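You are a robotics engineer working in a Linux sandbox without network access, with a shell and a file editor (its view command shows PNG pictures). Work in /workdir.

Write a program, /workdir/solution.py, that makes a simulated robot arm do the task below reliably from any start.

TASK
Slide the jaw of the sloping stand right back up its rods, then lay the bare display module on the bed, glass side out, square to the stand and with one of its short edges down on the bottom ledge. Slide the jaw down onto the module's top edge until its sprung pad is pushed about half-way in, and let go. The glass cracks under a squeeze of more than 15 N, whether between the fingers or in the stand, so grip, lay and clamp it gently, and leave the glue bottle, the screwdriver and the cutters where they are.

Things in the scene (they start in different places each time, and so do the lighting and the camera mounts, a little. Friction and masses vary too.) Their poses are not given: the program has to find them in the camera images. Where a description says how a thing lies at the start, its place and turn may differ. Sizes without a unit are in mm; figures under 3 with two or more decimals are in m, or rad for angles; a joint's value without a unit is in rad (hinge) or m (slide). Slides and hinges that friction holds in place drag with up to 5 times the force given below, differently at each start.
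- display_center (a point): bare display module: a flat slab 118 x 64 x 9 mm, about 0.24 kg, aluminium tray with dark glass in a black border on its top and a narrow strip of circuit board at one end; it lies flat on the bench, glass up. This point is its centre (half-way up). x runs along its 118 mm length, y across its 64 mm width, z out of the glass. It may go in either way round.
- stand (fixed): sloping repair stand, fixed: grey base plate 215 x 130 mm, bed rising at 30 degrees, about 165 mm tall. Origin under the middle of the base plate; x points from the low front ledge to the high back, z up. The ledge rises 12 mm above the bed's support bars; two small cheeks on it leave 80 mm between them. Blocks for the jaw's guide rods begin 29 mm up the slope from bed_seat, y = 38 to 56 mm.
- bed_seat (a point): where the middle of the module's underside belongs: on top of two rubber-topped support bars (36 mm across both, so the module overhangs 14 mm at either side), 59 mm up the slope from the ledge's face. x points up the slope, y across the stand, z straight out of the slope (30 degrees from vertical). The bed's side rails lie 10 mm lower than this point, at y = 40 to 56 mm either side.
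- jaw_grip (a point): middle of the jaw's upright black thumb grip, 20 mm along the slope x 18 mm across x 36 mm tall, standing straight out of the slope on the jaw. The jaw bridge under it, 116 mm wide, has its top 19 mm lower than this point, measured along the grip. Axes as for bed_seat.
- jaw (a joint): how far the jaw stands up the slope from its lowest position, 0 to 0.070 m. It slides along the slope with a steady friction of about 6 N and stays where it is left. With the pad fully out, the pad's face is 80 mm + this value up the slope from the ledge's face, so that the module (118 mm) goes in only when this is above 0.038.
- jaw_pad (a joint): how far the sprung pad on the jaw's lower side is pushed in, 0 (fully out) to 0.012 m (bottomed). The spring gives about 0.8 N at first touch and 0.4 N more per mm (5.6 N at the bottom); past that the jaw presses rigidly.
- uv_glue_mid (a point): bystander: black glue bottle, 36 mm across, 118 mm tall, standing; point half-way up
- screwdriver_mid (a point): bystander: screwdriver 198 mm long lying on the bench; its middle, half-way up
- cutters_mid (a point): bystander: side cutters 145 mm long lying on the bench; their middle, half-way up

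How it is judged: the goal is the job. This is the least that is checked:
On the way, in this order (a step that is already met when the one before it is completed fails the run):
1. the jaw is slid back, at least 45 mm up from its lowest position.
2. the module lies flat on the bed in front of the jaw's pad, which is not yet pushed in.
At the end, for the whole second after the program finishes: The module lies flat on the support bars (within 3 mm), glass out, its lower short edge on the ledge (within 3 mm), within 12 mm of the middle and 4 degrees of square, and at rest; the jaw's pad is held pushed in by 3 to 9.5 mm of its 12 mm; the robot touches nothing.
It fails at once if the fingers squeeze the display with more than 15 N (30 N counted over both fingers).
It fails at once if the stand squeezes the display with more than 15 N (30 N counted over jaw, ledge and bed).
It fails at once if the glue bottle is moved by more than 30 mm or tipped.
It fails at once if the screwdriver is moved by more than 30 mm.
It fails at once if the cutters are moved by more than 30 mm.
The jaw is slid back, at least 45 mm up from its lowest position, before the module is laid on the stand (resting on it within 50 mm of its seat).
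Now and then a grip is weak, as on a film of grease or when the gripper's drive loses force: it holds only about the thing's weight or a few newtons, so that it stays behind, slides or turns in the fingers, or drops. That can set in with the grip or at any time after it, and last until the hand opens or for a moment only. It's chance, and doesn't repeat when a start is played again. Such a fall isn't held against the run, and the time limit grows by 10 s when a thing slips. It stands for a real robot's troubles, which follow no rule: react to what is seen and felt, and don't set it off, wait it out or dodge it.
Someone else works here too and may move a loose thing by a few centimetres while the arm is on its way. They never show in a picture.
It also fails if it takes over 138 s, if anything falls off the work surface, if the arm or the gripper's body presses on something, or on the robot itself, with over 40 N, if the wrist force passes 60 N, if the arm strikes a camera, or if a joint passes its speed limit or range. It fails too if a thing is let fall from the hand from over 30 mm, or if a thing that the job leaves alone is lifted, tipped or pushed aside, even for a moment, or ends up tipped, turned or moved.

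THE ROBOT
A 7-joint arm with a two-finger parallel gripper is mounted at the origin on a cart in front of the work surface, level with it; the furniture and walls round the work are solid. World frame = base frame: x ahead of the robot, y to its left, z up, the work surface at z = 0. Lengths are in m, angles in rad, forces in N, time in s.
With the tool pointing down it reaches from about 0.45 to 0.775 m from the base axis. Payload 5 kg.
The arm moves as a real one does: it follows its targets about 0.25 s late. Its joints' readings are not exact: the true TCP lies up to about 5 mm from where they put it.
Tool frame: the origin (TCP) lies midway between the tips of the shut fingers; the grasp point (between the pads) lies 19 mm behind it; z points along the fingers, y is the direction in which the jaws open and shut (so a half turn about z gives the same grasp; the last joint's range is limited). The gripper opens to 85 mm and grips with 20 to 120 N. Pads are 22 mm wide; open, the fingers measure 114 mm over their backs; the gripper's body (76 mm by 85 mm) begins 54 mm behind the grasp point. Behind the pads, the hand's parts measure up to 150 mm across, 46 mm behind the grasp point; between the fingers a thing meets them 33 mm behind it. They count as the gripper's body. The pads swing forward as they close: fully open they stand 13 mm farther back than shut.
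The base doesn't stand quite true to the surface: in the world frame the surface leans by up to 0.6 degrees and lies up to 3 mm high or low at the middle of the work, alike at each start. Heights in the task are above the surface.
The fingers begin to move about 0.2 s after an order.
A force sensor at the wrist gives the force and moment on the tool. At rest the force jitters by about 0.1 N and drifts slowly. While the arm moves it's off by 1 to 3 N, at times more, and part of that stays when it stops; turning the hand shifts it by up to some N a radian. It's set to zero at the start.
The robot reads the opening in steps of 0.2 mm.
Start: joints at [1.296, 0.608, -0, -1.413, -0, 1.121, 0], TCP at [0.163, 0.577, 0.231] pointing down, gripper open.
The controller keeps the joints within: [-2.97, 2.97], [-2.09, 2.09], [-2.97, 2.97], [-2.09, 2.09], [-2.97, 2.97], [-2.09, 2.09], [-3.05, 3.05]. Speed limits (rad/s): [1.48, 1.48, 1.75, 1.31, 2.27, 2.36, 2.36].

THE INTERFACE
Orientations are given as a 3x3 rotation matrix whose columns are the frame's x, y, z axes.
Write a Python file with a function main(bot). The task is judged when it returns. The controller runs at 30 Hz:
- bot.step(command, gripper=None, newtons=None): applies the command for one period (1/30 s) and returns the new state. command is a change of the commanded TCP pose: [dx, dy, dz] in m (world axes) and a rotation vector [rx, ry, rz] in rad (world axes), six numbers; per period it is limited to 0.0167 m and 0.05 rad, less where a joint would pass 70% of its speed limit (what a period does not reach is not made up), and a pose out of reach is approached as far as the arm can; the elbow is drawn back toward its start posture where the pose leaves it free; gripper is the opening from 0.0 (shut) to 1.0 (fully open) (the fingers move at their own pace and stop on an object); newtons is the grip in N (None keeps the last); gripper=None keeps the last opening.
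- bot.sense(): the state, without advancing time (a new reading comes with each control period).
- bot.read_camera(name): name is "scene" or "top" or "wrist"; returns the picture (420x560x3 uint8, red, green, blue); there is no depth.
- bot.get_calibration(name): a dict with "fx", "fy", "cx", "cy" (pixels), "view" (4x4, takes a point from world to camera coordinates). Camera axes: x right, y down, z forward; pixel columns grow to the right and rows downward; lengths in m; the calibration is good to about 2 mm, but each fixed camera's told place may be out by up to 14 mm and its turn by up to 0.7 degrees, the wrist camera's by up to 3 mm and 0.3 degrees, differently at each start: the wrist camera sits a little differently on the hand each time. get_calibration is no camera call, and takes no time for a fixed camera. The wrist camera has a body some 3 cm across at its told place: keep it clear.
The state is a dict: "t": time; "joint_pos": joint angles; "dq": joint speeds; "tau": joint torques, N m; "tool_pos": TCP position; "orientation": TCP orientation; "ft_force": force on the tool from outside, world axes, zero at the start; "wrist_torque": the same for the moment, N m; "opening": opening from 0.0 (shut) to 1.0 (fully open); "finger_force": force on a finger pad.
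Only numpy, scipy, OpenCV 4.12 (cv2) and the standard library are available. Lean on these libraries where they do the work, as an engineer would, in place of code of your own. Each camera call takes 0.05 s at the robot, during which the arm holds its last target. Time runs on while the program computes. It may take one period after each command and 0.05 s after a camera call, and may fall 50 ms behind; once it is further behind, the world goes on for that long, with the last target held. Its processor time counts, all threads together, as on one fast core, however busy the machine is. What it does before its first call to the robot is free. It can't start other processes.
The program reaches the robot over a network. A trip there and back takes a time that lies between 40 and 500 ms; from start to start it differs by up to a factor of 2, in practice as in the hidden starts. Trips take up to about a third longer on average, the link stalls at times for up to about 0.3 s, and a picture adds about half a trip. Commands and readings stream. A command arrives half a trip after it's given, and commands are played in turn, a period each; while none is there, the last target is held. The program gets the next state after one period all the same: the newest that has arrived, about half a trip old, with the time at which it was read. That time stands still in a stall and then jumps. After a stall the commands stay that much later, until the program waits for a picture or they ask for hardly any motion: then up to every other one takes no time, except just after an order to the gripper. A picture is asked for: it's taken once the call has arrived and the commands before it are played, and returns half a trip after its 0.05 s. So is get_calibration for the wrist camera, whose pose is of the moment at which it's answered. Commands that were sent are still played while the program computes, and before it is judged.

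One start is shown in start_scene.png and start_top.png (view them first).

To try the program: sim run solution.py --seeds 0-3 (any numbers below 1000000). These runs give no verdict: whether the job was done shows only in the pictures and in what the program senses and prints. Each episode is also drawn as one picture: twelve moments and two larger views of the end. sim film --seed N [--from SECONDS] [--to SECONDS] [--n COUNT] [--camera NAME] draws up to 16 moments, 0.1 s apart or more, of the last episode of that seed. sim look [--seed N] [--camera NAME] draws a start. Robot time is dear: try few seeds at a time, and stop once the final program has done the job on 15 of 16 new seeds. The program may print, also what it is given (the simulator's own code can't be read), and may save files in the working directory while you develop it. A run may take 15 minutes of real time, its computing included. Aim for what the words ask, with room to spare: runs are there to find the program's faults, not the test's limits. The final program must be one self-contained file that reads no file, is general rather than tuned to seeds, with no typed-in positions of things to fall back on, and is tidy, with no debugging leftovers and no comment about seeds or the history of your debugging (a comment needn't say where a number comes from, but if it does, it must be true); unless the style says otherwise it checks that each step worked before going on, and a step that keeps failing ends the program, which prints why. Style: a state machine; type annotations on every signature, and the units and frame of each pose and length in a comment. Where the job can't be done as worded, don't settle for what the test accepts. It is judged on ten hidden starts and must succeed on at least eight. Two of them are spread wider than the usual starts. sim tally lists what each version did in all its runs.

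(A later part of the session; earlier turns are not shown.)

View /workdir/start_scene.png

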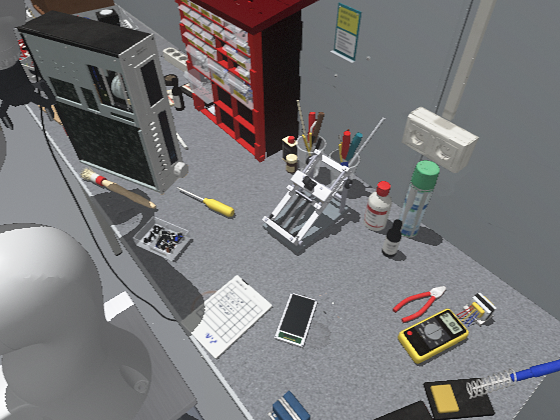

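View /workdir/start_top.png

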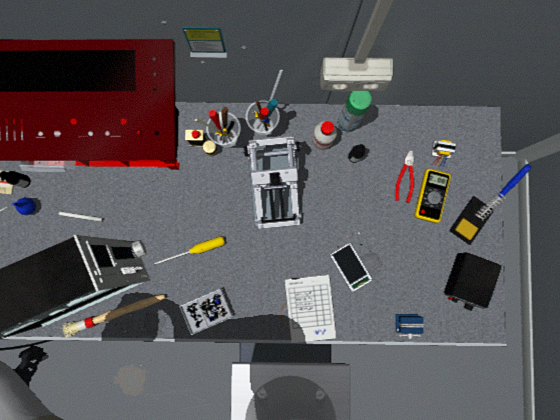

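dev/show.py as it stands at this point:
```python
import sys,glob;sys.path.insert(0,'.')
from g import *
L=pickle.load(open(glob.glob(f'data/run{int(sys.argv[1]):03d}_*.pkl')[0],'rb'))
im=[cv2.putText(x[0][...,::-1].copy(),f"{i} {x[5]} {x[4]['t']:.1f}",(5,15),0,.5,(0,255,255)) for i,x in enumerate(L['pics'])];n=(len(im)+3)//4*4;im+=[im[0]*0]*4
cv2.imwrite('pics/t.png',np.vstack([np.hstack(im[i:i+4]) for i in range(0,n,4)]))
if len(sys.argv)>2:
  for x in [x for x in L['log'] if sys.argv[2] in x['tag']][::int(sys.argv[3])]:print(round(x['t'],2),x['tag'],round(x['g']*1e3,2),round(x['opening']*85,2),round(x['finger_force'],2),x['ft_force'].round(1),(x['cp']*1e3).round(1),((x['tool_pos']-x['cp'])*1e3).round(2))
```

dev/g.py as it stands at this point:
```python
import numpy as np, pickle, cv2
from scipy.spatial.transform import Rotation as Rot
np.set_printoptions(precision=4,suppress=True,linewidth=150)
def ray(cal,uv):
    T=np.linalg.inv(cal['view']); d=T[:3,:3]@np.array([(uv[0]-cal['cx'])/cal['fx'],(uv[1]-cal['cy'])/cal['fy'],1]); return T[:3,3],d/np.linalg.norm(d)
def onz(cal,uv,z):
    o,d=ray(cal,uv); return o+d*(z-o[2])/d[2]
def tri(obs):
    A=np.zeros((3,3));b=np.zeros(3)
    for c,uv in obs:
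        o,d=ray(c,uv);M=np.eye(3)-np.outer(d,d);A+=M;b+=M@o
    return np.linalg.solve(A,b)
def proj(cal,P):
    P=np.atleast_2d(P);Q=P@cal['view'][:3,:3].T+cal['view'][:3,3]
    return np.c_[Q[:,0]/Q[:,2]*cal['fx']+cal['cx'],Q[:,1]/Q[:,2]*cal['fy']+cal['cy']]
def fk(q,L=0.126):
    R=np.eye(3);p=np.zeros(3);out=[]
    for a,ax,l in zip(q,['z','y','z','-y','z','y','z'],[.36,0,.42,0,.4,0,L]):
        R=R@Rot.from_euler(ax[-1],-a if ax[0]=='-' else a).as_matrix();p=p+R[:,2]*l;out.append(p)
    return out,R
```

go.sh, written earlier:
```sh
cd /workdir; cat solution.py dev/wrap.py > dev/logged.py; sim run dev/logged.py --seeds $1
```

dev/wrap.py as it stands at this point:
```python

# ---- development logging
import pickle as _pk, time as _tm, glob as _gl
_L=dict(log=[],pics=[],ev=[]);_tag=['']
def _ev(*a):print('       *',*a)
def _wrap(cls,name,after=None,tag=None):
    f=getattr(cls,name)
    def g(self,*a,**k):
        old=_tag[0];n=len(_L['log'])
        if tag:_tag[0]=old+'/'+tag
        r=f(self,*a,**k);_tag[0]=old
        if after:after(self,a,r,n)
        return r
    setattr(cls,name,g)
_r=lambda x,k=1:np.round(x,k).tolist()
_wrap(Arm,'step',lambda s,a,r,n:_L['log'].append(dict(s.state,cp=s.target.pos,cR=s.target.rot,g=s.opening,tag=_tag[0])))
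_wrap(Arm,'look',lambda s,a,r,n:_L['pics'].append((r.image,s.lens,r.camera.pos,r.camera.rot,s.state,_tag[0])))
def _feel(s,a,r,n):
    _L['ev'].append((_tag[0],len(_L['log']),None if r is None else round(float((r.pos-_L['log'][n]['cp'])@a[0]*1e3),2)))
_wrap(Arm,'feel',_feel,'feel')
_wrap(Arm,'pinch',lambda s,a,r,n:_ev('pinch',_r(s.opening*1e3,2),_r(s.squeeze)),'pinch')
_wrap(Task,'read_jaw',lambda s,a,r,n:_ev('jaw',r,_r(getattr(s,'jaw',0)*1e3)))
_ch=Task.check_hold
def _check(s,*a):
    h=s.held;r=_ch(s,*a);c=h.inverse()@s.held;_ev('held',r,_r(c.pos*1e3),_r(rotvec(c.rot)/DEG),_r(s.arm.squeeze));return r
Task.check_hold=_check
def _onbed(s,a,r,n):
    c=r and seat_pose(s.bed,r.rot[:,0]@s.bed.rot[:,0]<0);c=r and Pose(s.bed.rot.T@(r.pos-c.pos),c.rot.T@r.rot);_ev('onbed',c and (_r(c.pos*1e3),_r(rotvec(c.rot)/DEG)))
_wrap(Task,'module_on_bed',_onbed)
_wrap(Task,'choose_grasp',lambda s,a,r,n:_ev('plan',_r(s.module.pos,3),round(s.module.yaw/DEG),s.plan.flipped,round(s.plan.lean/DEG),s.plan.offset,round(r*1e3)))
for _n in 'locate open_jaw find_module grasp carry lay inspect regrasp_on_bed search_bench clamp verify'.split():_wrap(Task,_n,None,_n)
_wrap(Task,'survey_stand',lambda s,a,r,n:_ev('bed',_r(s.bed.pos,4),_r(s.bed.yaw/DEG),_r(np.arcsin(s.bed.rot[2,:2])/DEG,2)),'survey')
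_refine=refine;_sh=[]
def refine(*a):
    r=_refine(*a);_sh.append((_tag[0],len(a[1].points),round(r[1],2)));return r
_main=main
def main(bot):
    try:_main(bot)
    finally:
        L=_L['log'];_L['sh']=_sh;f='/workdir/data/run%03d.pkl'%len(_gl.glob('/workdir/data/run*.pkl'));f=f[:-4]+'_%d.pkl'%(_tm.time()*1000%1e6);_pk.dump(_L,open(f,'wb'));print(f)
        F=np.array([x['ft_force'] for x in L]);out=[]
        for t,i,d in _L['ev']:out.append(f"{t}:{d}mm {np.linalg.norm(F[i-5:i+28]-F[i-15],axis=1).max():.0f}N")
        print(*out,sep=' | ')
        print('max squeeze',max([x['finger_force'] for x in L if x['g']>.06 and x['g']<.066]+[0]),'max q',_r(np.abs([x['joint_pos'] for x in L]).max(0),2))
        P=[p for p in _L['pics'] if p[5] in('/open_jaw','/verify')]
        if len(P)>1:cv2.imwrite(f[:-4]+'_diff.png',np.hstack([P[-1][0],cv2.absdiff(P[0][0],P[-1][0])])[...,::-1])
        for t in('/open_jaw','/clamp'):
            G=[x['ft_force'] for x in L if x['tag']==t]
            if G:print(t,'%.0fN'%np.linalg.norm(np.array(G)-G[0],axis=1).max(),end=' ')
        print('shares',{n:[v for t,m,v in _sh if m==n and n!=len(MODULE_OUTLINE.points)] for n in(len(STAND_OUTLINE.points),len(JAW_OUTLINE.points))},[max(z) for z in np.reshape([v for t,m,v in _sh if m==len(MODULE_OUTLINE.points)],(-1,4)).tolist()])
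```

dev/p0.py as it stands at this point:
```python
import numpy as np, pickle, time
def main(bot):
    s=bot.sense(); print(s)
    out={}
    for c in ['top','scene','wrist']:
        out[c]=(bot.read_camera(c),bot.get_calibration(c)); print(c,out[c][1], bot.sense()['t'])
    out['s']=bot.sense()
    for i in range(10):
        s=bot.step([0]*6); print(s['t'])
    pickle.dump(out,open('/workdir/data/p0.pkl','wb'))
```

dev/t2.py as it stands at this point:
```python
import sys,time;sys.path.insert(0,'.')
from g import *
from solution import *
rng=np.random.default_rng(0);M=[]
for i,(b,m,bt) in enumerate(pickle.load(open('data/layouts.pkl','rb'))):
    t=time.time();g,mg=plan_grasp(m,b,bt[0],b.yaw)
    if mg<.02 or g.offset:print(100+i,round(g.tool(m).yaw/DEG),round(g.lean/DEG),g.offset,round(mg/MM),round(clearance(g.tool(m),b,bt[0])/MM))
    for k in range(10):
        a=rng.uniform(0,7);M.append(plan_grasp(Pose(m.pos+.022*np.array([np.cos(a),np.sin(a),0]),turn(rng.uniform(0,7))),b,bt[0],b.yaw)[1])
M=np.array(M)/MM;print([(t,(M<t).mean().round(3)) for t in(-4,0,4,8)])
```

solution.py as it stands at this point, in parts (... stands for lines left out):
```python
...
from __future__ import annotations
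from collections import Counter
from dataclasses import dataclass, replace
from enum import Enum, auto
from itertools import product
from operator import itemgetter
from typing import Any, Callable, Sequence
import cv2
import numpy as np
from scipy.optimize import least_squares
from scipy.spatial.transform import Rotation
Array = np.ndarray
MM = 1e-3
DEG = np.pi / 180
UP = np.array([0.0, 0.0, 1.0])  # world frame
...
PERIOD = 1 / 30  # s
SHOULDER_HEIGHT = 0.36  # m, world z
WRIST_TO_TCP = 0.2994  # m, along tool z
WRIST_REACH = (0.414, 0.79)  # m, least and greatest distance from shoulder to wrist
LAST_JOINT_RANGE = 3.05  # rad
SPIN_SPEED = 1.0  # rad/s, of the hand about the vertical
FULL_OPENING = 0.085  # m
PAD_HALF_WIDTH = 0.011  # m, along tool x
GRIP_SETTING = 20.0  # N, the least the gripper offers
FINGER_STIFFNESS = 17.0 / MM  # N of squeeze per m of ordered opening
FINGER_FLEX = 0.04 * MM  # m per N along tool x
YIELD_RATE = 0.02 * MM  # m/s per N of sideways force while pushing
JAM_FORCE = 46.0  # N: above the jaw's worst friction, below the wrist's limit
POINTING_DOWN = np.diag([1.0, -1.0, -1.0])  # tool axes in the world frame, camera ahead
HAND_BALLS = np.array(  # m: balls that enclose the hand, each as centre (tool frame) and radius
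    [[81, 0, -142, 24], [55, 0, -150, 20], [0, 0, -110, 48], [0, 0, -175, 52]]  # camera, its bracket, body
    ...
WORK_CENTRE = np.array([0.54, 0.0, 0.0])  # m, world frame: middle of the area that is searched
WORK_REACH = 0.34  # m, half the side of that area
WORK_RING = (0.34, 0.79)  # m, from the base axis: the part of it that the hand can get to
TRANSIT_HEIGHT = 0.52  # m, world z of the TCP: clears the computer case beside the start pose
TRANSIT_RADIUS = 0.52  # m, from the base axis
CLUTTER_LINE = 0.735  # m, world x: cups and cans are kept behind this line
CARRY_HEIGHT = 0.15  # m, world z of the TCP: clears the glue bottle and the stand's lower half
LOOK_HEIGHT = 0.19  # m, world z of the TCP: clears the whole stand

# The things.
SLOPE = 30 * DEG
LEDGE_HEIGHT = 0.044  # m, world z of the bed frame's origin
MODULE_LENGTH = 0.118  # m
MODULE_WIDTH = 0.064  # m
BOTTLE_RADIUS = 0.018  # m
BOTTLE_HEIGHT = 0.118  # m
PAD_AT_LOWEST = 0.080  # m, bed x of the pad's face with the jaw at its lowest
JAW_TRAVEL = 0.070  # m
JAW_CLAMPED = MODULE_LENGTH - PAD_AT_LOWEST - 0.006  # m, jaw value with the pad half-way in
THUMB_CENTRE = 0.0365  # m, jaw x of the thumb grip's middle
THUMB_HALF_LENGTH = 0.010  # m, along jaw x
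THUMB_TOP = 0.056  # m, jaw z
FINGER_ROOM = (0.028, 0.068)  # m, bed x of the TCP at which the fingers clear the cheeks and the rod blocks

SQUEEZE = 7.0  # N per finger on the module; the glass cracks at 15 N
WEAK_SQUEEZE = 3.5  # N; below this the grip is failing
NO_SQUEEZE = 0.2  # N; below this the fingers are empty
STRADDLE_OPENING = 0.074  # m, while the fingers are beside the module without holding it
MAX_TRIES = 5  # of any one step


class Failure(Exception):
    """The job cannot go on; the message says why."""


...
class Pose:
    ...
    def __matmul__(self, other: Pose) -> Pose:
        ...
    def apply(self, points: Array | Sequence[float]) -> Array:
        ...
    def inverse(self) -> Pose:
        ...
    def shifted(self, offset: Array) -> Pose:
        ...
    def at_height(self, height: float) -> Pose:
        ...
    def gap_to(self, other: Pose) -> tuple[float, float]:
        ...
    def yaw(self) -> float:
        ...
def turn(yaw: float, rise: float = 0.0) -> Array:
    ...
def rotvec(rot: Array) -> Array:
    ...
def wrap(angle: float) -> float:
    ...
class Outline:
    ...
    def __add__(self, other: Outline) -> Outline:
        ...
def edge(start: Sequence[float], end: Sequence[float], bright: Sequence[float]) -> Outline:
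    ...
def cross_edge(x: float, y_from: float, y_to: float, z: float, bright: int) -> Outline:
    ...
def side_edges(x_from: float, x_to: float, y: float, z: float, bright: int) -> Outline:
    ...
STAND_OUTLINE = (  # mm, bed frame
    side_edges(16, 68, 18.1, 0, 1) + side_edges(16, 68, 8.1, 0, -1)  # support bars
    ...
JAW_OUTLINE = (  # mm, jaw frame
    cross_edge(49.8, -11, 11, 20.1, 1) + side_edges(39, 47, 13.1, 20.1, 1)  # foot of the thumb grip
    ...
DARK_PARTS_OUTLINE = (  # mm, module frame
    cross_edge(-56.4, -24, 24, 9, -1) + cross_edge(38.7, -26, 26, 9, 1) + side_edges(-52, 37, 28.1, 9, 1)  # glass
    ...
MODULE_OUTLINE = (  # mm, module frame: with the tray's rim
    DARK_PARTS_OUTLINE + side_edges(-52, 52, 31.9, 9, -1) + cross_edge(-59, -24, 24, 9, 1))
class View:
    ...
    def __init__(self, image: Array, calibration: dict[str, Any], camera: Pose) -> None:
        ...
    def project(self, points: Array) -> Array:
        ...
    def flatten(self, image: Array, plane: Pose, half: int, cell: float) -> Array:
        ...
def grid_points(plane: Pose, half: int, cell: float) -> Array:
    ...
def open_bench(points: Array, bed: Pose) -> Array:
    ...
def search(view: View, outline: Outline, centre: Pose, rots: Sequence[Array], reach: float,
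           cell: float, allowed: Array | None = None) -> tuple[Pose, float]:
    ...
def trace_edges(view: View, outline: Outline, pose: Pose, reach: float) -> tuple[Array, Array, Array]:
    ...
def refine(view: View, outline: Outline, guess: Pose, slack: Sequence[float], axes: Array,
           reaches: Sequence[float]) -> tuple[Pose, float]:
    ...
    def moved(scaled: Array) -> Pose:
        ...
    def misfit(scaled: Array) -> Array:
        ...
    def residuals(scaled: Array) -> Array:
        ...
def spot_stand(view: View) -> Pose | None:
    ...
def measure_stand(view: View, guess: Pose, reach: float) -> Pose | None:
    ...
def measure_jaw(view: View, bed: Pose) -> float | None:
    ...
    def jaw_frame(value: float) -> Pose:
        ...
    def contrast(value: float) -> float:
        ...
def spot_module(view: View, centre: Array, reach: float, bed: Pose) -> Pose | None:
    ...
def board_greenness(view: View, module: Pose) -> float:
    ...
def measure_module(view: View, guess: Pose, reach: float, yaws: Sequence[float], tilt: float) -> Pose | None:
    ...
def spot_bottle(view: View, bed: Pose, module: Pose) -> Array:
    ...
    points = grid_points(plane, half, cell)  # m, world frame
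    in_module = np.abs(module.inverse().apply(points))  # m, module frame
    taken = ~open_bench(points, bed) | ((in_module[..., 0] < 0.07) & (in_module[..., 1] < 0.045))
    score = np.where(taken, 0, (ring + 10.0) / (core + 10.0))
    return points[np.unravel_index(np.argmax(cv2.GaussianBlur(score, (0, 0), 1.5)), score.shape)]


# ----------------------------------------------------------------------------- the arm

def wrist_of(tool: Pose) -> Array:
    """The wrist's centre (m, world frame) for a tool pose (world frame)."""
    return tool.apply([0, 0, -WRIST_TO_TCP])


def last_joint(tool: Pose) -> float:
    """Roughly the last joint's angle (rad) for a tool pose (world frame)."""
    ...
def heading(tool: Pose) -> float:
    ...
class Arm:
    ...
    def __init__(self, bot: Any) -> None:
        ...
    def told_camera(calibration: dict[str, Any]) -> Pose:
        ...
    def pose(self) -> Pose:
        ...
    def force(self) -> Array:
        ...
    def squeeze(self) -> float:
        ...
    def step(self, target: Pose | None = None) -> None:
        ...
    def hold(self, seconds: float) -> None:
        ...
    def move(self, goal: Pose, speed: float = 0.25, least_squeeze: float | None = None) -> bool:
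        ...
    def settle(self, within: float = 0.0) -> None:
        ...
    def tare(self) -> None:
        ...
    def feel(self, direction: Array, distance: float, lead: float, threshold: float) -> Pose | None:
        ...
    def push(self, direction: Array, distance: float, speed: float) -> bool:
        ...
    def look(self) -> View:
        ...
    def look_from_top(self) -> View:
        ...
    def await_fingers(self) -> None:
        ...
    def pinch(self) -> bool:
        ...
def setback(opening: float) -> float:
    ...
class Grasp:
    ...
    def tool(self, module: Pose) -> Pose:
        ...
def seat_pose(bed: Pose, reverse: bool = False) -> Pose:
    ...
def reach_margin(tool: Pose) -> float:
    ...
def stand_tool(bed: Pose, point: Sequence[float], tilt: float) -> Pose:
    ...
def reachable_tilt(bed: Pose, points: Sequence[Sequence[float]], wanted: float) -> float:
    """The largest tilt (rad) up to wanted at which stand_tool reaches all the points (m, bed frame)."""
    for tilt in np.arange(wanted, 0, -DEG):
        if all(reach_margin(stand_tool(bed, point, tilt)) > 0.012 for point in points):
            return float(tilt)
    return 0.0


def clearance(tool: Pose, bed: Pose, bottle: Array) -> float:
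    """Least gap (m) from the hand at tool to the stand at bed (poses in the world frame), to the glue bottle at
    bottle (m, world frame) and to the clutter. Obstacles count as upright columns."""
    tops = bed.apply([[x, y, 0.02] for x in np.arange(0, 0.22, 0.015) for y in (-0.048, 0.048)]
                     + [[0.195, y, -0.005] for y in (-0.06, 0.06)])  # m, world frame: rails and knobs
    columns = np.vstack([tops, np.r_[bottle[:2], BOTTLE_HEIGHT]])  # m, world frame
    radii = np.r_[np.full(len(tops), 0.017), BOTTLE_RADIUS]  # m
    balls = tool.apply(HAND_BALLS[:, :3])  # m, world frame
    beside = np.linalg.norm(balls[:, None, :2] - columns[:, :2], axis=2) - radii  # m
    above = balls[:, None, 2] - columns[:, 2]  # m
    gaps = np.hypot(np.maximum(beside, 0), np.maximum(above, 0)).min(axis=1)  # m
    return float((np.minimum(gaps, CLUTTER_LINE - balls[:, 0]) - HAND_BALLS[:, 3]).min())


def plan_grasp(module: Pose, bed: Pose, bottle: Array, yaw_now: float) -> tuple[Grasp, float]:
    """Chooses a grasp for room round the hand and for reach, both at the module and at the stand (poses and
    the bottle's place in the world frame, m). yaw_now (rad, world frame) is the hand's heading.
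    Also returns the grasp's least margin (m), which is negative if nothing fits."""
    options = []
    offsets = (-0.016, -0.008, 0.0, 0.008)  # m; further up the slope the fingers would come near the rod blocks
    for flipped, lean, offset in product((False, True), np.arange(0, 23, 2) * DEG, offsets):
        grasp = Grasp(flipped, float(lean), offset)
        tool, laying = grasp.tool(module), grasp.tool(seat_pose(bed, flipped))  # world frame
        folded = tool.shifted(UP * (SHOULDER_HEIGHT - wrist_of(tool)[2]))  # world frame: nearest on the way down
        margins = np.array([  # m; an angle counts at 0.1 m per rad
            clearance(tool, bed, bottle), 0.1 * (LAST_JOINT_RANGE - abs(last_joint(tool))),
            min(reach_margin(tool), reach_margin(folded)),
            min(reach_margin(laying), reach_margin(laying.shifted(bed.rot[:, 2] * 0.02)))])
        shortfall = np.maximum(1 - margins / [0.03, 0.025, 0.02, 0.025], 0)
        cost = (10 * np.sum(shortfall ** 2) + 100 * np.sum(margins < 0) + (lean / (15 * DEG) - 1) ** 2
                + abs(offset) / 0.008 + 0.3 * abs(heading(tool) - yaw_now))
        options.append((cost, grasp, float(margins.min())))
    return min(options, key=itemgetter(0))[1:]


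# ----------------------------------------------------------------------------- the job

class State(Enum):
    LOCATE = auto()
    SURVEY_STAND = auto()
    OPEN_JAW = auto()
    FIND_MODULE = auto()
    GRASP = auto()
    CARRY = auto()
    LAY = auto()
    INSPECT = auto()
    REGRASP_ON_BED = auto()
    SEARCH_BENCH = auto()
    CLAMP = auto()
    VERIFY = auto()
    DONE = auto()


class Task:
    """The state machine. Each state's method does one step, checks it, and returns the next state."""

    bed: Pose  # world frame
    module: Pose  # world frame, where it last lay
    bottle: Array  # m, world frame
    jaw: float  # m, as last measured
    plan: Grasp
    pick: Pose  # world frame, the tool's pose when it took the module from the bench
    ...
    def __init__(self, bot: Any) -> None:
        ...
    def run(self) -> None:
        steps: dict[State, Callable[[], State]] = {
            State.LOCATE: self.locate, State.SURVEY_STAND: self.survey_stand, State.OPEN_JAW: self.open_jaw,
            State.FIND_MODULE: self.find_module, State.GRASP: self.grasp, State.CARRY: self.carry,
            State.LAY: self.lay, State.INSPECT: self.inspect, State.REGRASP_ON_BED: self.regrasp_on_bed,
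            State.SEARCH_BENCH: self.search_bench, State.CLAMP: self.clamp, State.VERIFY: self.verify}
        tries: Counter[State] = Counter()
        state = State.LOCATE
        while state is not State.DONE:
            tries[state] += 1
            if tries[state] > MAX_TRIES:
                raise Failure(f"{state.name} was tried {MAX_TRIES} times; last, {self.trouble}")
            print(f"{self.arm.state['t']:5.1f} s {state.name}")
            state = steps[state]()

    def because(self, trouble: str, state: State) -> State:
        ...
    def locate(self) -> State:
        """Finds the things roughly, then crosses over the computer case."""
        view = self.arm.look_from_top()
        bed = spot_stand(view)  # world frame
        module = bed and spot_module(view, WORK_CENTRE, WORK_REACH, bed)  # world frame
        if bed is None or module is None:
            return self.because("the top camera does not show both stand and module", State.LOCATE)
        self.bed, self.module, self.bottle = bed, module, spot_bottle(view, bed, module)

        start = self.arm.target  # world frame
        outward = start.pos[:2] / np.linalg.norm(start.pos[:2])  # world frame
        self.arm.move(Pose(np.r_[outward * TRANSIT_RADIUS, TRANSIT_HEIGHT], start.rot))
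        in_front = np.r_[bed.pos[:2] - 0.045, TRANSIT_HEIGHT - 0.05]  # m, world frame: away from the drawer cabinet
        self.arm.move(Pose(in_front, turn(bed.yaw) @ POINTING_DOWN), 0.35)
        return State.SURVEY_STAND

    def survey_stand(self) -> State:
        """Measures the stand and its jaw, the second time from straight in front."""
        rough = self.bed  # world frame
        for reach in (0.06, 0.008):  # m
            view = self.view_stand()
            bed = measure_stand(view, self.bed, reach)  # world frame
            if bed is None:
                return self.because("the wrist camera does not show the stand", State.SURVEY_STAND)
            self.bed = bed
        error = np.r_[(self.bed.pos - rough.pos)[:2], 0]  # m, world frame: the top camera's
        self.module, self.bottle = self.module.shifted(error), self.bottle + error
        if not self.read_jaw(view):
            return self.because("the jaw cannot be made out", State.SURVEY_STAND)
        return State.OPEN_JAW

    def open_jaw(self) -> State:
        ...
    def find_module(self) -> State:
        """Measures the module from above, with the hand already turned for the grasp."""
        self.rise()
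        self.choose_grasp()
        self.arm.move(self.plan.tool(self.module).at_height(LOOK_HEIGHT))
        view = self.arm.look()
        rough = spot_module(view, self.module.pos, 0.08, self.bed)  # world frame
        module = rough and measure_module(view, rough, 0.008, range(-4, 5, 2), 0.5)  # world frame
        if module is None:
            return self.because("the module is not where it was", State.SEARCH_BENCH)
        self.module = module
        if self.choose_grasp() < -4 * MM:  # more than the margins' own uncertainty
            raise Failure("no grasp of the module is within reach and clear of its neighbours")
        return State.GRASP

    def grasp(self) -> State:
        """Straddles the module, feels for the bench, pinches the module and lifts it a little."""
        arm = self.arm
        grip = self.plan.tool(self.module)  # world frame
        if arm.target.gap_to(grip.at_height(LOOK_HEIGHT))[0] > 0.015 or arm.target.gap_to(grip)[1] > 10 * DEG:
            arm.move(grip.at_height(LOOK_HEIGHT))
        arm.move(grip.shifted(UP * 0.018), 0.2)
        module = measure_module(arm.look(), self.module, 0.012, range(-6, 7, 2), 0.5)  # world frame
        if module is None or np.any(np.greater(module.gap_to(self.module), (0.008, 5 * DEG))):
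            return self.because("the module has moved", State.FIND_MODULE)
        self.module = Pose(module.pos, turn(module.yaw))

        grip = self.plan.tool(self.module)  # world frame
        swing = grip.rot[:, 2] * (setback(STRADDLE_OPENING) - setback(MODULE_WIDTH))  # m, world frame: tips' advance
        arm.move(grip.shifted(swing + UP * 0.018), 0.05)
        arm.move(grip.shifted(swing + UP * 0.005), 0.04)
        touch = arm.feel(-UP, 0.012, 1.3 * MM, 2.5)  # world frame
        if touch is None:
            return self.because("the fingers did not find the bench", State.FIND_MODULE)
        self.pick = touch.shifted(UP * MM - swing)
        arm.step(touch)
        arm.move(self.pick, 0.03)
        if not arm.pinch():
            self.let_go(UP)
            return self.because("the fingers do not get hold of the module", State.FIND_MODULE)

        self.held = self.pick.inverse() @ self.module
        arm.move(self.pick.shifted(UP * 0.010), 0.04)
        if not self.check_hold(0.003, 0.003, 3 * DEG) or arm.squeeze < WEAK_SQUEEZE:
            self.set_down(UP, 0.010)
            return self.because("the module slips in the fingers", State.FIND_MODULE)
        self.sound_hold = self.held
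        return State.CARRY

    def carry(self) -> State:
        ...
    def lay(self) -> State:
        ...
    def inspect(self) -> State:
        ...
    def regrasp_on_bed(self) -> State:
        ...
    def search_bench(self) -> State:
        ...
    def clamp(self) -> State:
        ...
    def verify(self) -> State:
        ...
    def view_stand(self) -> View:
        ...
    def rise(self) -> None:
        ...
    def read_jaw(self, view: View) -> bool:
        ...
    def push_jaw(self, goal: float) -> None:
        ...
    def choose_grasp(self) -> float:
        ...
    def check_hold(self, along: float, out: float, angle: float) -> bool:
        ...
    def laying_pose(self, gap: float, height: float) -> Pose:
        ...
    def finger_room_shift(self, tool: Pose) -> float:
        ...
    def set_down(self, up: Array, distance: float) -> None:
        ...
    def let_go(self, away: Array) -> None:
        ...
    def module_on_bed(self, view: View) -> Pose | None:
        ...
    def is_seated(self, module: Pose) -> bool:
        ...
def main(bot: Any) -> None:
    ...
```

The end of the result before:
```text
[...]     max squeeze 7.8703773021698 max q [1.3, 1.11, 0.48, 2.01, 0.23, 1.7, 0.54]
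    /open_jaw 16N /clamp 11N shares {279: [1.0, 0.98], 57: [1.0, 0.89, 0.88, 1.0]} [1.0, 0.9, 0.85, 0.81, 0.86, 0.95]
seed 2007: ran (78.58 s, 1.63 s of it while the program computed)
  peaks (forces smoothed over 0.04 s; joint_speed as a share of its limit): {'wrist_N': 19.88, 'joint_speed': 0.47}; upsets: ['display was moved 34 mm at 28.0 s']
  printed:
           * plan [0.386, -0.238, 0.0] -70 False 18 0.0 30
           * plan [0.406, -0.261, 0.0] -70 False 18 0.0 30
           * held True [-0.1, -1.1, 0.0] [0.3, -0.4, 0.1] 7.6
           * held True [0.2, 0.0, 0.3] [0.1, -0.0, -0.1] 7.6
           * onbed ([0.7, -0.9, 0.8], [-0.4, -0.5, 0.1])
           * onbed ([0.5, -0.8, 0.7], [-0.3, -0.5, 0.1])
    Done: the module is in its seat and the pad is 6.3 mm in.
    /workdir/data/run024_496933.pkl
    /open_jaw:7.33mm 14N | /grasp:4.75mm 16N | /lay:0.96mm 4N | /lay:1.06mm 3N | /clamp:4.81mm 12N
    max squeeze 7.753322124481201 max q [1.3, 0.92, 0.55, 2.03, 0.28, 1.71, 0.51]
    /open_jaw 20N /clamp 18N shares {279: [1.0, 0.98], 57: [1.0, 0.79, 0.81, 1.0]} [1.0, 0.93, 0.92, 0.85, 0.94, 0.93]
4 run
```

```bash
cd /workdir; python3 dev/show.py 23; grep '\* bed' /tmp/o2004-2007|head -1; ls pics/*2004*; cp $(ls pics/film*2004*) pics/a.png
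```

View /workdir/pics/t.png

View /workdir/pics/a.png

```text
           * bed [0.485, -0.0525, 0.0441] 6.0 [29.97, -0.06]
pics/film_33_2004.png
```

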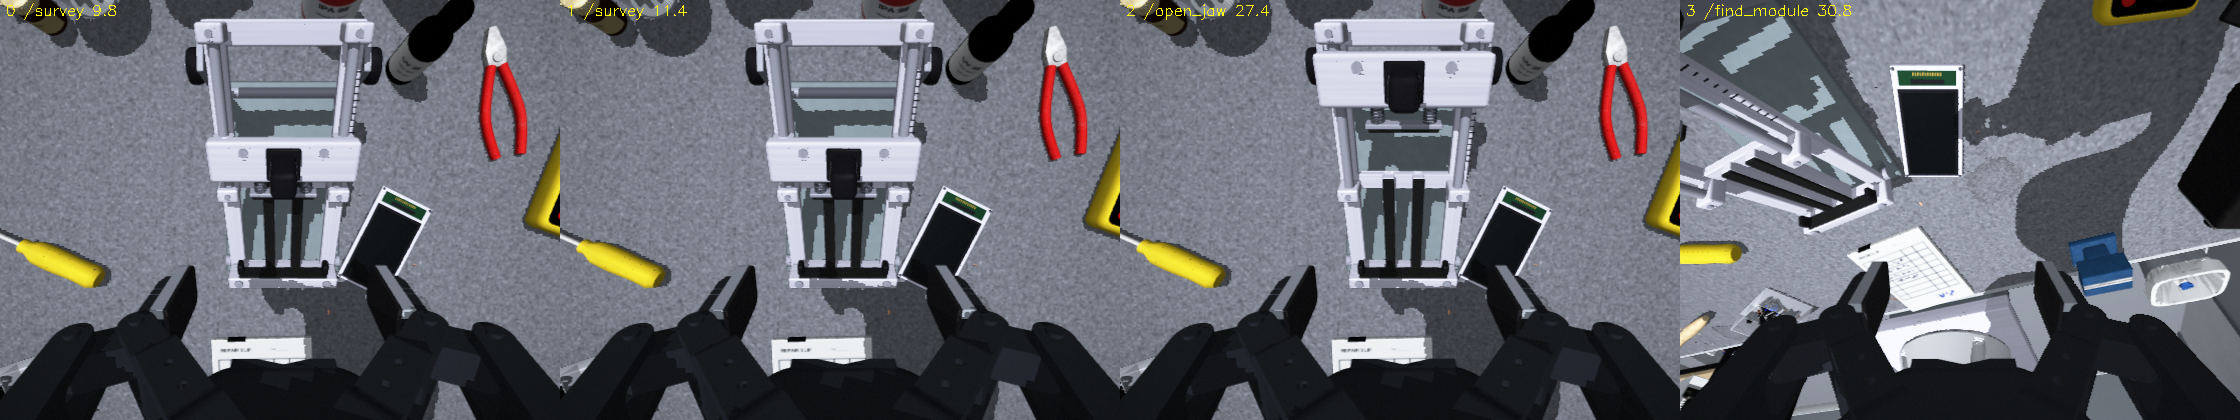

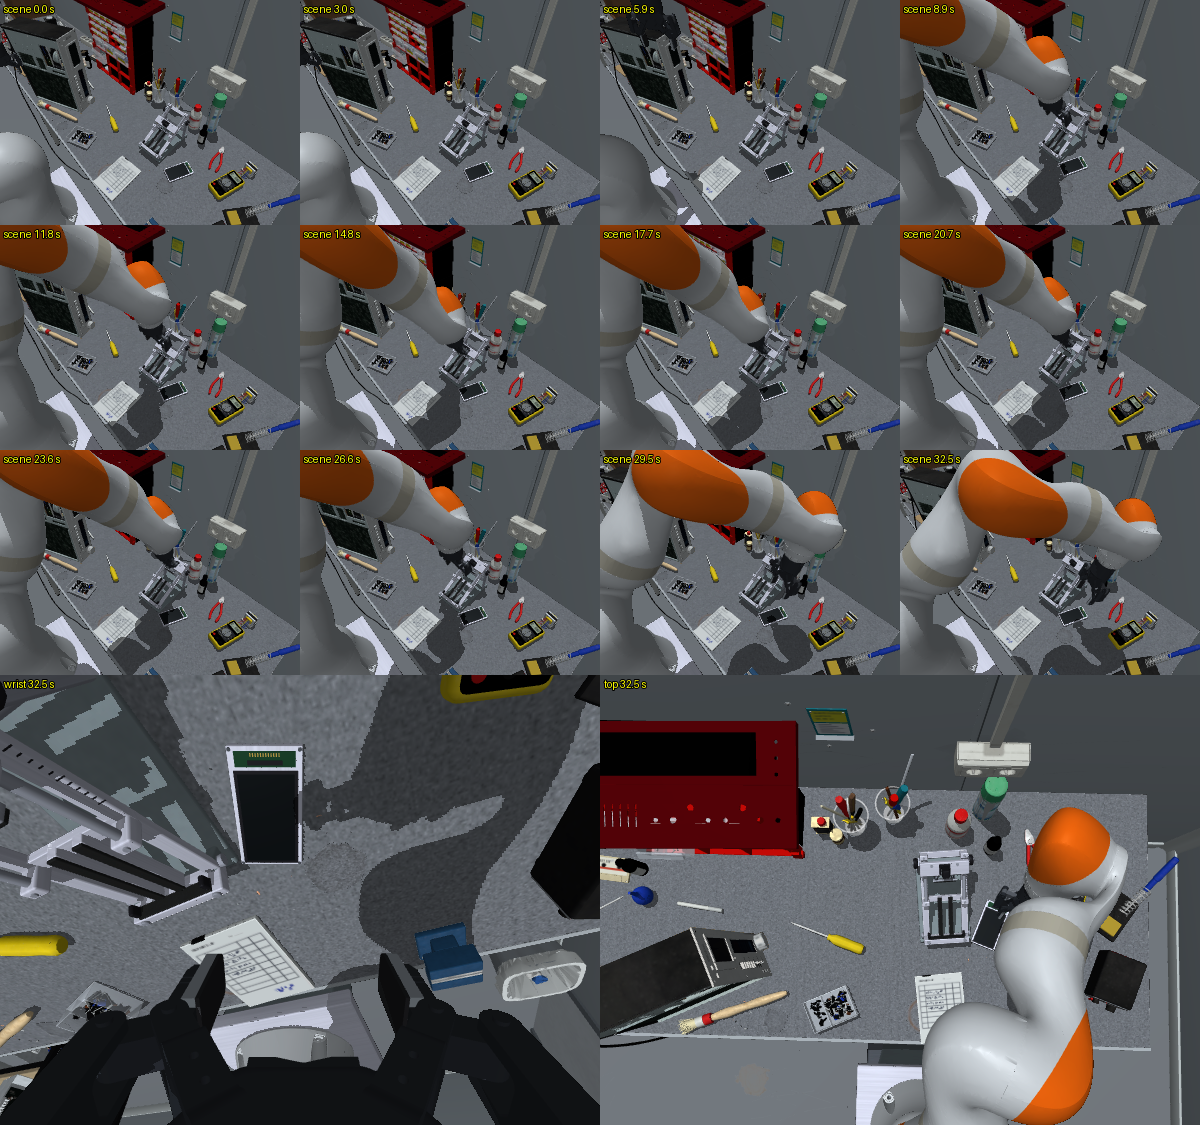

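```bash
cd /workdir; python3 - <<'E'
s=open('solution.py').read()
def R(a,b):
    global s
    assert a in s,a
    s=s.replace(a,b)
def B(a,b,new):
    global s
    i=s.index(a);j=s.index(b,i);s=s[:i]+new+s[j:]
B("def plan_grasp","# ----------------------------------------------------------------------------- the job",'''def plan_grasp(module: Pose, bed: Pose, bottle: Array, yaw_now: float, to_lay: bool = True) -> tuple[Grasp, float]:
    """Chooses a grasp for room round the hand and for reach (poses and the bottle's place in the world frame, m).
    One that is to_lay the module is near its middle and must suit the stand too; any other is near an end.
    yaw_now (rad, world frame) is the hand's heading. Also returns the least margin (m), negative if nothing fits."""
    options = []
    offsets = (-0.016, -0.008, 0.0, 0.008) if to_lay else (-0.042, -0.03, 0.03, 0.042)  # m
    for flipped, lean, offset in product((False, True), np.arange(0, 23, 2) * DEG, offsets):
        grasp = Grasp(flipped, float(lean), offset)
        tool, laying = grasp.tool(module), grasp.tool(seat_pose(bed, flipped))  # world frame
        folded = tool.shifted(UP * (SHOULDER_HEIGHT - wrist_of(tool)[2]))  # world frame: nearest on the way down
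        margins = np.array([  # m; an angle counts at 0.1 m per rad
            clearance(tool, bed, bottle), 0.1 * (LAST_JOINT_RANGE - abs(last_joint(tool))),
            min(reach_margin(tool), reach_margin(folded)),
            min(reach_margin(laying), reach_margin(laying.shifted(bed.rot[:, 2] * 0.02))) if to_lay else np.inf])
        shortfall = np.maximum(1 - margins / [0.03, 0.025, 0.02, 0.025], 0)
        cost = (10 * np.sum(shortfall ** 2) + 100 * np.sum(margins < 0) + (lean / (15 * DEG) - 1) ** 2
                + abs(offset) / 0.008 + 0.3 * abs(heading(tool) - yaw_now))
        options.append((cost, grasp, float(margins.min())))
    return min(options, key=itemgetter(0))[1:]


def plan_drag(module: Pose, grasp: Grasp, bed: Pose, bottle: Array, tools: Array) -> Array | None:
    """The slide (m, world frame) over free bench that best frees a hemmed-in module, held with grasp.
    Poses, the bottle's place and the points on tools (m) are in the world frame."""
    tool = grasp.tool(module)  # world frame
    least = min(clearance(tool, bed, bottle), ENOUGH_ROOM)  # m
    corners = np.array(list(product((-0.5, 0.5), (-0.5, 0.5), (0,)))) * [MODULE_LENGTH, MODULE_WIDTH, 0]  # m, module frame
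    options = []
    for distance, angle in product((0.025, 0.045), np.arange(0, 360, 30) * DEG):
        slide = turn(angle)[:, 0] * distance  # m, world frame
        moved = module.shifted(slide)  # world frame
        nearby = np.abs(moved.inverse().apply(np.vstack([tools, bottle]))[:, :2])  # m, module frame
        if (open_bench(moved.apply(corners), bed).all()
                and not np.all(nearby < [MODULE_LENGTH / 2 + 0.035, MODULE_WIDTH / 2 + 0.035], axis=1).any()
                and all(clearance(tool.shifted(slide * share), bed, bottle) >= least for share in (0.5, 1))
                and reach_margin(tool.shifted(slide)) > ENOUGH_ROOM):
            margin = plan_grasp(moved, bed, bottle, heading(tool))[1]  # m
            if margin > ENOUGH_ROOM:
                options.append((margin - 0.2 * distance, slide))
    return max(options, key=itemgetter(0))[1] if options else None


''')
R("    corners = np.array(list(product((-0.5, 0.5), (-0.5, 0.5), (0,)))) * [MODULE_LENGTH, MODULE_WIDTH, 0]  # m, module frame\n",
"    corners = np.array([[x * MODULE_LENGTH, y * MODULE_WIDTH, 0]  # m, module frame\n                        for x, y in product((-0.5, 0.5), repeat=2)])\n")
R("MAX_TRIES = 5","ENOUGH_ROOM = 0.004  # m, the least margin of a grasp; about the error of the margins themselves\nMAX_TRIES = 5")
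R("\n\n# ----------------------------------------------------------------------------- the arm",'''

def spot_tools(view: View) -> Array:
    """Points (m, world frame) of the bench that are covered by red or yellow things, such as tool handles."""
    cell = 5 * MM  # m
    half = int(WORK_REACH / cell)  # cells
    plane = Pose(WORK_CENTRE, np.eye(3))  # world frame
    flat = view.flatten(view.image, plane, half, cell).astype(np.float32)
    coloured = (flat[..., 0] > 2 * flat[..., 2] + 20).astype(np.uint8)
    return grid_points(plane, half, cell)[cv2.morphologyEx(coloured, cv2.MORPH_OPEN, np.ones((1, 2), np.uint8)) > 0]


# ----------------------------------------------------------------------------- the arm''')
R('''    coloured = (flat[..., 0] > 2 * flat[..., 2] + 20).astype(np.uint8)
    return grid_points(plane, half, cell)[cv2.morphologyEx(coloured, cv2.MORPH_OPEN, np.ones((1, 2), np.uint8)) > 0]
''','''    return grid_points(plane, half, cell)[flat[..., 0] > 2 * flat[..., 2] + 20]
''')
R("        self.bed, self.module, self.bottle = bed, module, spot_bottle(view, bed, module)\n","""        self.bed, self.module, self.bottle = bed, module, spot_bottle(view, bed, module)
        tools = spot_tools(view)  # m, world frame
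        self.tools = tools[np.linalg.norm(tools - module.pos, axis=1) > MODULE_LENGTH / 2]  # less the board's gold pins
""")
R("self.module, self.bottle = self.module.shifted(error), self.bottle + error","self.module, self.bottle, self.tools = self.module.shifted(error), self.bottle + error, self.tools + error")
R("    jaw: float  # m, as last measured\n    plan: Grasp\n","    tools: Array  # m, world frame, points on the tools that lie about\n    jaw: float  # m, as last measured\n    plan: Grasp\n    slide: Array | None  # m, world frame, if the planned grasp is only to drag the module into the open\n")
B("        if self.choose_grasp() < -4","    def grasp(self)",'''        self.slide = None
        if self.choose_grasp() < ENOUGH_ROOM:
            self.plan, margin = plan_grasp(module, self.bed, self.bottle, heading(self.arm.target), to_lay=False)
            self.slide = plan_drag(module, self.plan, self.bed, self.bottle, self.tools) if margin > 0 else None
            if self.slide is None and self.choose_grasp() < 0:
                raise Failure("no grasp of the module is within reach and clear of its neighbours")
        return State.GRASP

''')
R('''pinches the module and lifts it a little."""''','''and pinches the module."""''')
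R('''State.FIND_MODULE)

        self.held = self.pick.inverse() @ self.module
''','''State.FIND_MODULE)
        return State.LIFT if self.slide is None else State.DRAG

    def drag(self) -> State:
        """Slides a hemmed-in module into the open. The next look shows whether that worked."""
        self.arm.move(self.pick.shifted(UP * MM), 0.02)
        self.arm.move(self.pick.shifted(UP * MM + self.slide), 0.04, NO_SQUEEZE)
        self.let_go(UP)
        self.module = self.module.shifted(self.slide)
        return self.because("the module lay too close to a neighbour", State.FIND_MODULE)

    def lift(self) -> State:
        """Lifts the module a little and checks that it comes along."""
        arm = self.arm
        self.held = self.pick.inverse() @ self.module
''')
R("    CARRY = auto()\n","    DRAG = auto()\n    LIFT = auto()\n    CARRY = auto()\n")
B("            State.FIND_MODULE: self.find_module","        tries: Counter",'''            State.FIND_MODULE: self.find_module, State.GRASP: self.grasp, State.DRAG: self.drag,
            State.LIFT: self.lift, State.CARRY: self.carry, State.LAY: self.lay, State.INSPECT: self.inspect,
            State.REGRASP_ON_BED: self.regrasp_on_bed, State.SEARCH_BENCH: self.search_bench,
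            State.CLAMP: self.clamp, State.VERIFY: self.verify}
''')
open('solution.py','w').write(s)
w=open('dev/wrap.py').read().replace("grasp carry lay","grasp drag lift carry lay")+'''
_pd=plan_drag
def plan_drag(*a):
    r=_pd(*a);_ev('drag',a[1],round(clearance(a[1].tool(a[0]),a[2],a[3])*1e3),r);return r
'''
open('dev/wrap.py','w').write(w)
E
awk 'length>120{print FILENAME": "FNR}' solution.py
cat > dev/t2.py <<'E'
import sys,time;sys.path.insert(0,'.')
from g import *
from solution import *
o=pickle.load(open('data/p0.pkl','rb'));cal=o['top'][1]
rng=np.random.default_rng(0);n=0;c=Counter()
for i,(b,m,bt) in enumerate(pickle.load(open('data/layouts.pkl','rb'))):
    v=View(cv2.imread(f'looks/top_{100+i}.png')[...,::-1].copy(),cal,Arm.told_camera(cal));T=spot_tools(v);d=np.linalg.norm(T-m.pos,axis=1);T=T[d>.059];c['near']+=int(((d>.059)&(d<.08)).any())
    for k in range(25):
        a=rng.uniform(0,7);M=Pose(m.pos+.045*np.array([np.cos(a),np.sin(a),0]),turn(rng.uniform(0,7)))
        P=M.apply(np.array([[x*.059,y*.032,0] for x in(-1,0,1) for y in(-1,1)]));loc=Pose(b.pos,turn(b.yaw)).inverse().apply(P)
        if ((np.abs(loc[:,0]-.09)<.11)&(np.abs(loc[:,1])<.068)).any() or np.all(np.abs(M.inverse().apply(bt[0])[:2])<[.08,.053]):continue
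        mg=plan_grasp(M,b,bt[0],0)[1];c['n']+=1
        if mg<ENOUGH_ROOM:
            g,m2=plan_grasp(M,b,bt[0],0,False);t=time.time();s=plan_drag(M,g,b,bt[0],T) if m2>0 else None
            c['drag' if s is not None else 'direct' if mg>0 else 'fail']+=1
print(c)
E
python3 dev/t2.py; rm data/*_diff.png; bash dev/go.sh 2004; cp data/*_diff.png pics/t.png
```

View /workdir/pics/t.png

```text
Counter({'n': 1445, 'drag': 18, 'fail': 1, 'near': 0})
seed 2004: ran (98.78 s, 1.46 s of it while the program computed)
  peaks (forces smoothed over 0.04 s; joint_speed as a share of its limit): {'wrist_N': 18.79, 'joint_speed': 0.52}; upsets: ['display was moved 35 mm at 8.1 s']
  printed:
      0.0 s LOCATE
      5.7 s SURVEY_STAND
           * jaw True 11.6
           * bed [0.485, -0.0526, 0.0441] 6.0 [29.96, -0.08]
     11.0 s OPEN_JAW
           * jaw True 70.1
     27.4 s FIND_MODULE
           * plan [0.515, -0.203, 0.0] -20 False 22 0.0 23
           * plan [0.516, -0.168, -0.001] -20 False 22 0.008 -7
           * drag Grasp(flipped=False, lean=0.3839724354387525, offset=0.042) 8 [-9.99200722e-18 -4.50000000e-02  0.00000000e+00]
     30.8 s GRASP
           * pinch 63.4 6.6
     42.1 s DRAG
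            the module lay too close to a neighbour
     45.8 s FIND_MODULE
           * plan [0.515, -0.214, 0.0] -20 False 14 0.0 31
           * plan [0.517, -0.211, -0.001] -19 False 16 0.0 29
     49.3 s GRASP
           * pinch 63.31 7.8
     60.2 s LIFT
           * held True [-0.2, 1.7, 0.1] [0.2, -0.7, 0.0] 7.9
     62.0 s CARRY
     65.6 s LAY
           * held True [0.0, 0.0, 0.2] [0.0, 0.1, -0.0] 7.9
     79.0 s INSPECT
           * onbed ([0.6, -0.3, 0.7], [-0.2, -0.6, 0.1])
           * jaw True 70.2
     81.6 s CLAMP
     94.5 s VERIFY
           * onbed ([0.5, -0.3, 0.7], [-0.2, -0.7, 0.1])
           * jaw True 31.7
    Done: the module is in its seat and the pad is 6.3 mm in.
    /workdir/data/run031_730564.pkl
    /open_jaw:5.96mm 14N | /grasp:2.92mm 16N | /grasp:3.2mm 16N | /lay:1.33mm 5N | /lay:1.4mm 4N | /clamp:6.24mm 12N
    max squeeze 8.040444552898407 max q [1.3, 1.17, 0.57, 2.03, 0.31, 1.71, 0.51]
    /open_jaw 19N /clamp 17N shares {279: [0.97, 0.97], 57: [1.0, 0.86, 0.84, 1.0]} [1.0, 0.9, 1.0, 0.97, 0.96, 0.84, 0.97, 0.97]
seed 2004 drawn, picture: /workdir/pics/film_36_2004.png
1 run
```

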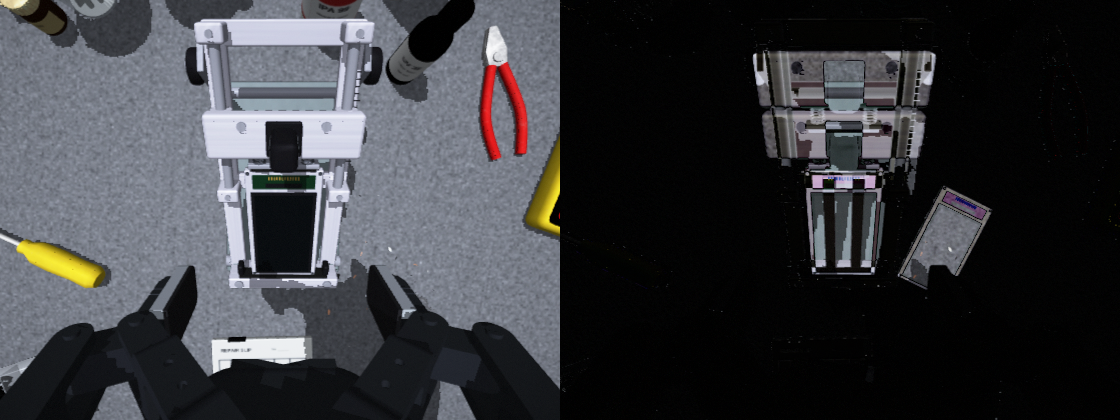

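```bash
cd /workdir; python3 - <<'E'
s=open('solution.py').read()
def R(a,b):
    global s
    assert a in s,a
    s=s.replace(a,b)
def B(a,b,new):
    global s
    i=s.index(a);j=s.index(b,i);s=s[:i]+new+s[j:]
B("def clearance","    balls = tool.apply",'''def clearance(tool: Pose, bed: Pose, bystanders: Array) -> float:
    """Least gap (m) from the hand at tool to the stand at bed (poses in the world frame), to the bystanders
    (as from spot_bystanders) and to the clutter. All count as upright columns."""
    tops = bed.apply([[x, y, 0.02] for x in np.arange(0, 0.22, 0.015) for y in (-0.048, 0.048)]
                     + [[0.195, y, -0.005] for y in (-0.06, 0.06)])  # m, world frame: rails and knobs
    columns = np.vstack([np.c_[tops, np.full(len(tops), 0.017)], bystanders])  # m, world frame: top and radius
''')
R("axis=2) - radii  # m","axis=2) - columns[:, 3]  # m")
B("def spot_tools","# ----------------------------------------------------------------------------- the arm",'''def spot_bystanders(view: View, bed: Pose, module: Pose) -> Array:
    """The glue bottle, and the red or yellow tools near the module, from the top camera (poses in the world frame).
    Each row is an upright column: the middle of its top (m, world frame) and its radius (m)."""
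    cell, half = 5 * MM, 45  # m; cells
    bench = Pose(module.pos, np.eye(3))  # world frame
    flat = view.flatten(view.image, bench, half, cell).astype(np.float32)
    tools = grid_points(bench, half, cell)[flat[..., 0] > 2 * flat[..., 2] + 20]  # m, world frame
    tools = tools[np.any(np.abs(module.inverse().apply(tools)[:, :2]) > [0.06, 0.032], axis=1)]  # not the gold pins
    return np.array([[*spot_bottle(view, bed, module)[:2], BOTTLE_HEIGHT, BOTTLE_RADIUS]]
                    + [[x, y, TOOL_HEIGHT, 0] for x, y, _ in tools])


''')
R("BOTTLE_HEIGHT = 0.118  # m\n","BOTTLE_HEIGHT = 0.118  # m\nTOOL_HEIGHT = 0.012  # m, roughly, of a handle that lies on the bench\n")
R('''def plan_grasp(module: Pose, bed: Pose, bottle: Array, yaw_now: float, to_lay: bool = True) -> tuple[Grasp, float]:
    """Chooses a grasp for room round the hand and for reach (poses and the bottle's place in the world frame, m).''','''def plan_grasp(module: Pose, bed: Pose, bystanders: Array, yaw_now: float, to_lay: bool = True) -> tuple[Grasp, float]:
    """Chooses a grasp for room round the hand and for reach (poses and bystanders in the world frame, m).''')
R("bed: Pose, bottle: Array, tools: Array) -> Array | None","bed: Pose, bystanders: Array) -> Array | None")
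R("Poses, the bottle's place and the points on tools (m) are in the world frame.","Poses and bystanders (m) are in the world frame.")
R("np.vstack([tools, bottle])","bystanders[:, :3]")
s=s.replace("bed, bottle","bed, bystanders")
B("        self.bed, self.module, self.bottle = bed","\n        start = self.arm.target","        self.bed, self.module, self.bystanders = bed, module, spot_bystanders(view, bed, module)\n")
R("        self.module, self.bottle, self.tools = self.module.shifted(error), self.bottle + error, self.tools + error\n","        self.module = self.module.shifted(error)\n        self.bystanders[:, :3] += error\n")
B("    bottle: Array  # m, world frame\n","    jaw: float","    bystanders: Array  # m, world frame, as from spot_bystanders\n")
R("self.bottle, self.tools)","self.bystanders)");s=s.replace("self.bottle","self.bystanders")
open('solution.py','w').write(s)
E
awk 'length>120{print FILENAME": "FNR}' solution.py; grep -n "bottle\b" solution.py | grep -v '"""\|#'
cat > dev/t2.py <<'E'
import sys,time,ast;sys.path.insert(0,'.')
from g import *
from solution import *
for n in ast.walk(ast.parse(open('solution.py').read())):
    if isinstance(n,ast.Lambda) or isinstance(n,ast.FunctionDef) and (n.returns is None or any(a.annotation is None and a.arg!='self' for a in n.args.args)):print('unannotated',n.lineno)
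o=pickle.load(open('data/p0.pkl','rb'));cal=o['top'][1]
rng=np.random.default_rng(0);c=Counter();tm=0
for i,(b,m,bt) in enumerate(pickle.load(open('data/layouts.pkl','rb'))):
    v=View(cv2.imread(f'looks/top_{100+i}.png')[...,::-1].copy(),cal,Arm.told_camera(cal));T=spot_bystanders(v,b,m)
    t=time.time();g,mg=plan_grasp(m,b,T,b.yaw);tm=max(tm,time.time()-t)
    if mg<.02 or g.offset:print(100+i,len(T),g,round(mg/MM))
    for k in range(10):
        a=rng.uniform(0,7);M=Pose(m.pos+.035*np.array([np.cos(a),np.sin(a),0]),m.rot)
        mg=plan_grasp(M,b,T,0)[1];c['n']+=1
        if mg<ENOUGH_ROOM:
            g,m2=plan_grasp(M,b,T,0,False);s=plan_drag(M,g,b,T) if m2>0 else None
            c['drag' if s is not None else 'direct' if mg>0 else 'fail']+=1
print(c,tm)
E
python3 dev/t2.py; md5sum solution.py
```

```text
389:def spot_bottle(view: View, bed: Pose, module: Pose) -> Array:
414:    return np.array([[*spot_bottle(view, bed, module)[:2], BOTTLE_HEIGHT, BOTTLE_RADIUS]]
103 202 Grasp(flipped=True, lean=0.2792526803190927, offset=0.0) 18
110 222 Grasp(flipped=False, lean=0.3839724354387525, offset=0.008) 6
123 251 Grasp(flipped=True, lean=0.0, offset=-0.008) 22
156 241 Grasp(flipped=True, lean=0.3839724354387525, offset=0.0) 18
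Counter({'n': 600, 'drag': 7}) 0.04886579513549805
5d6fd4658d64078d7008f76627751caa  solution.py
```

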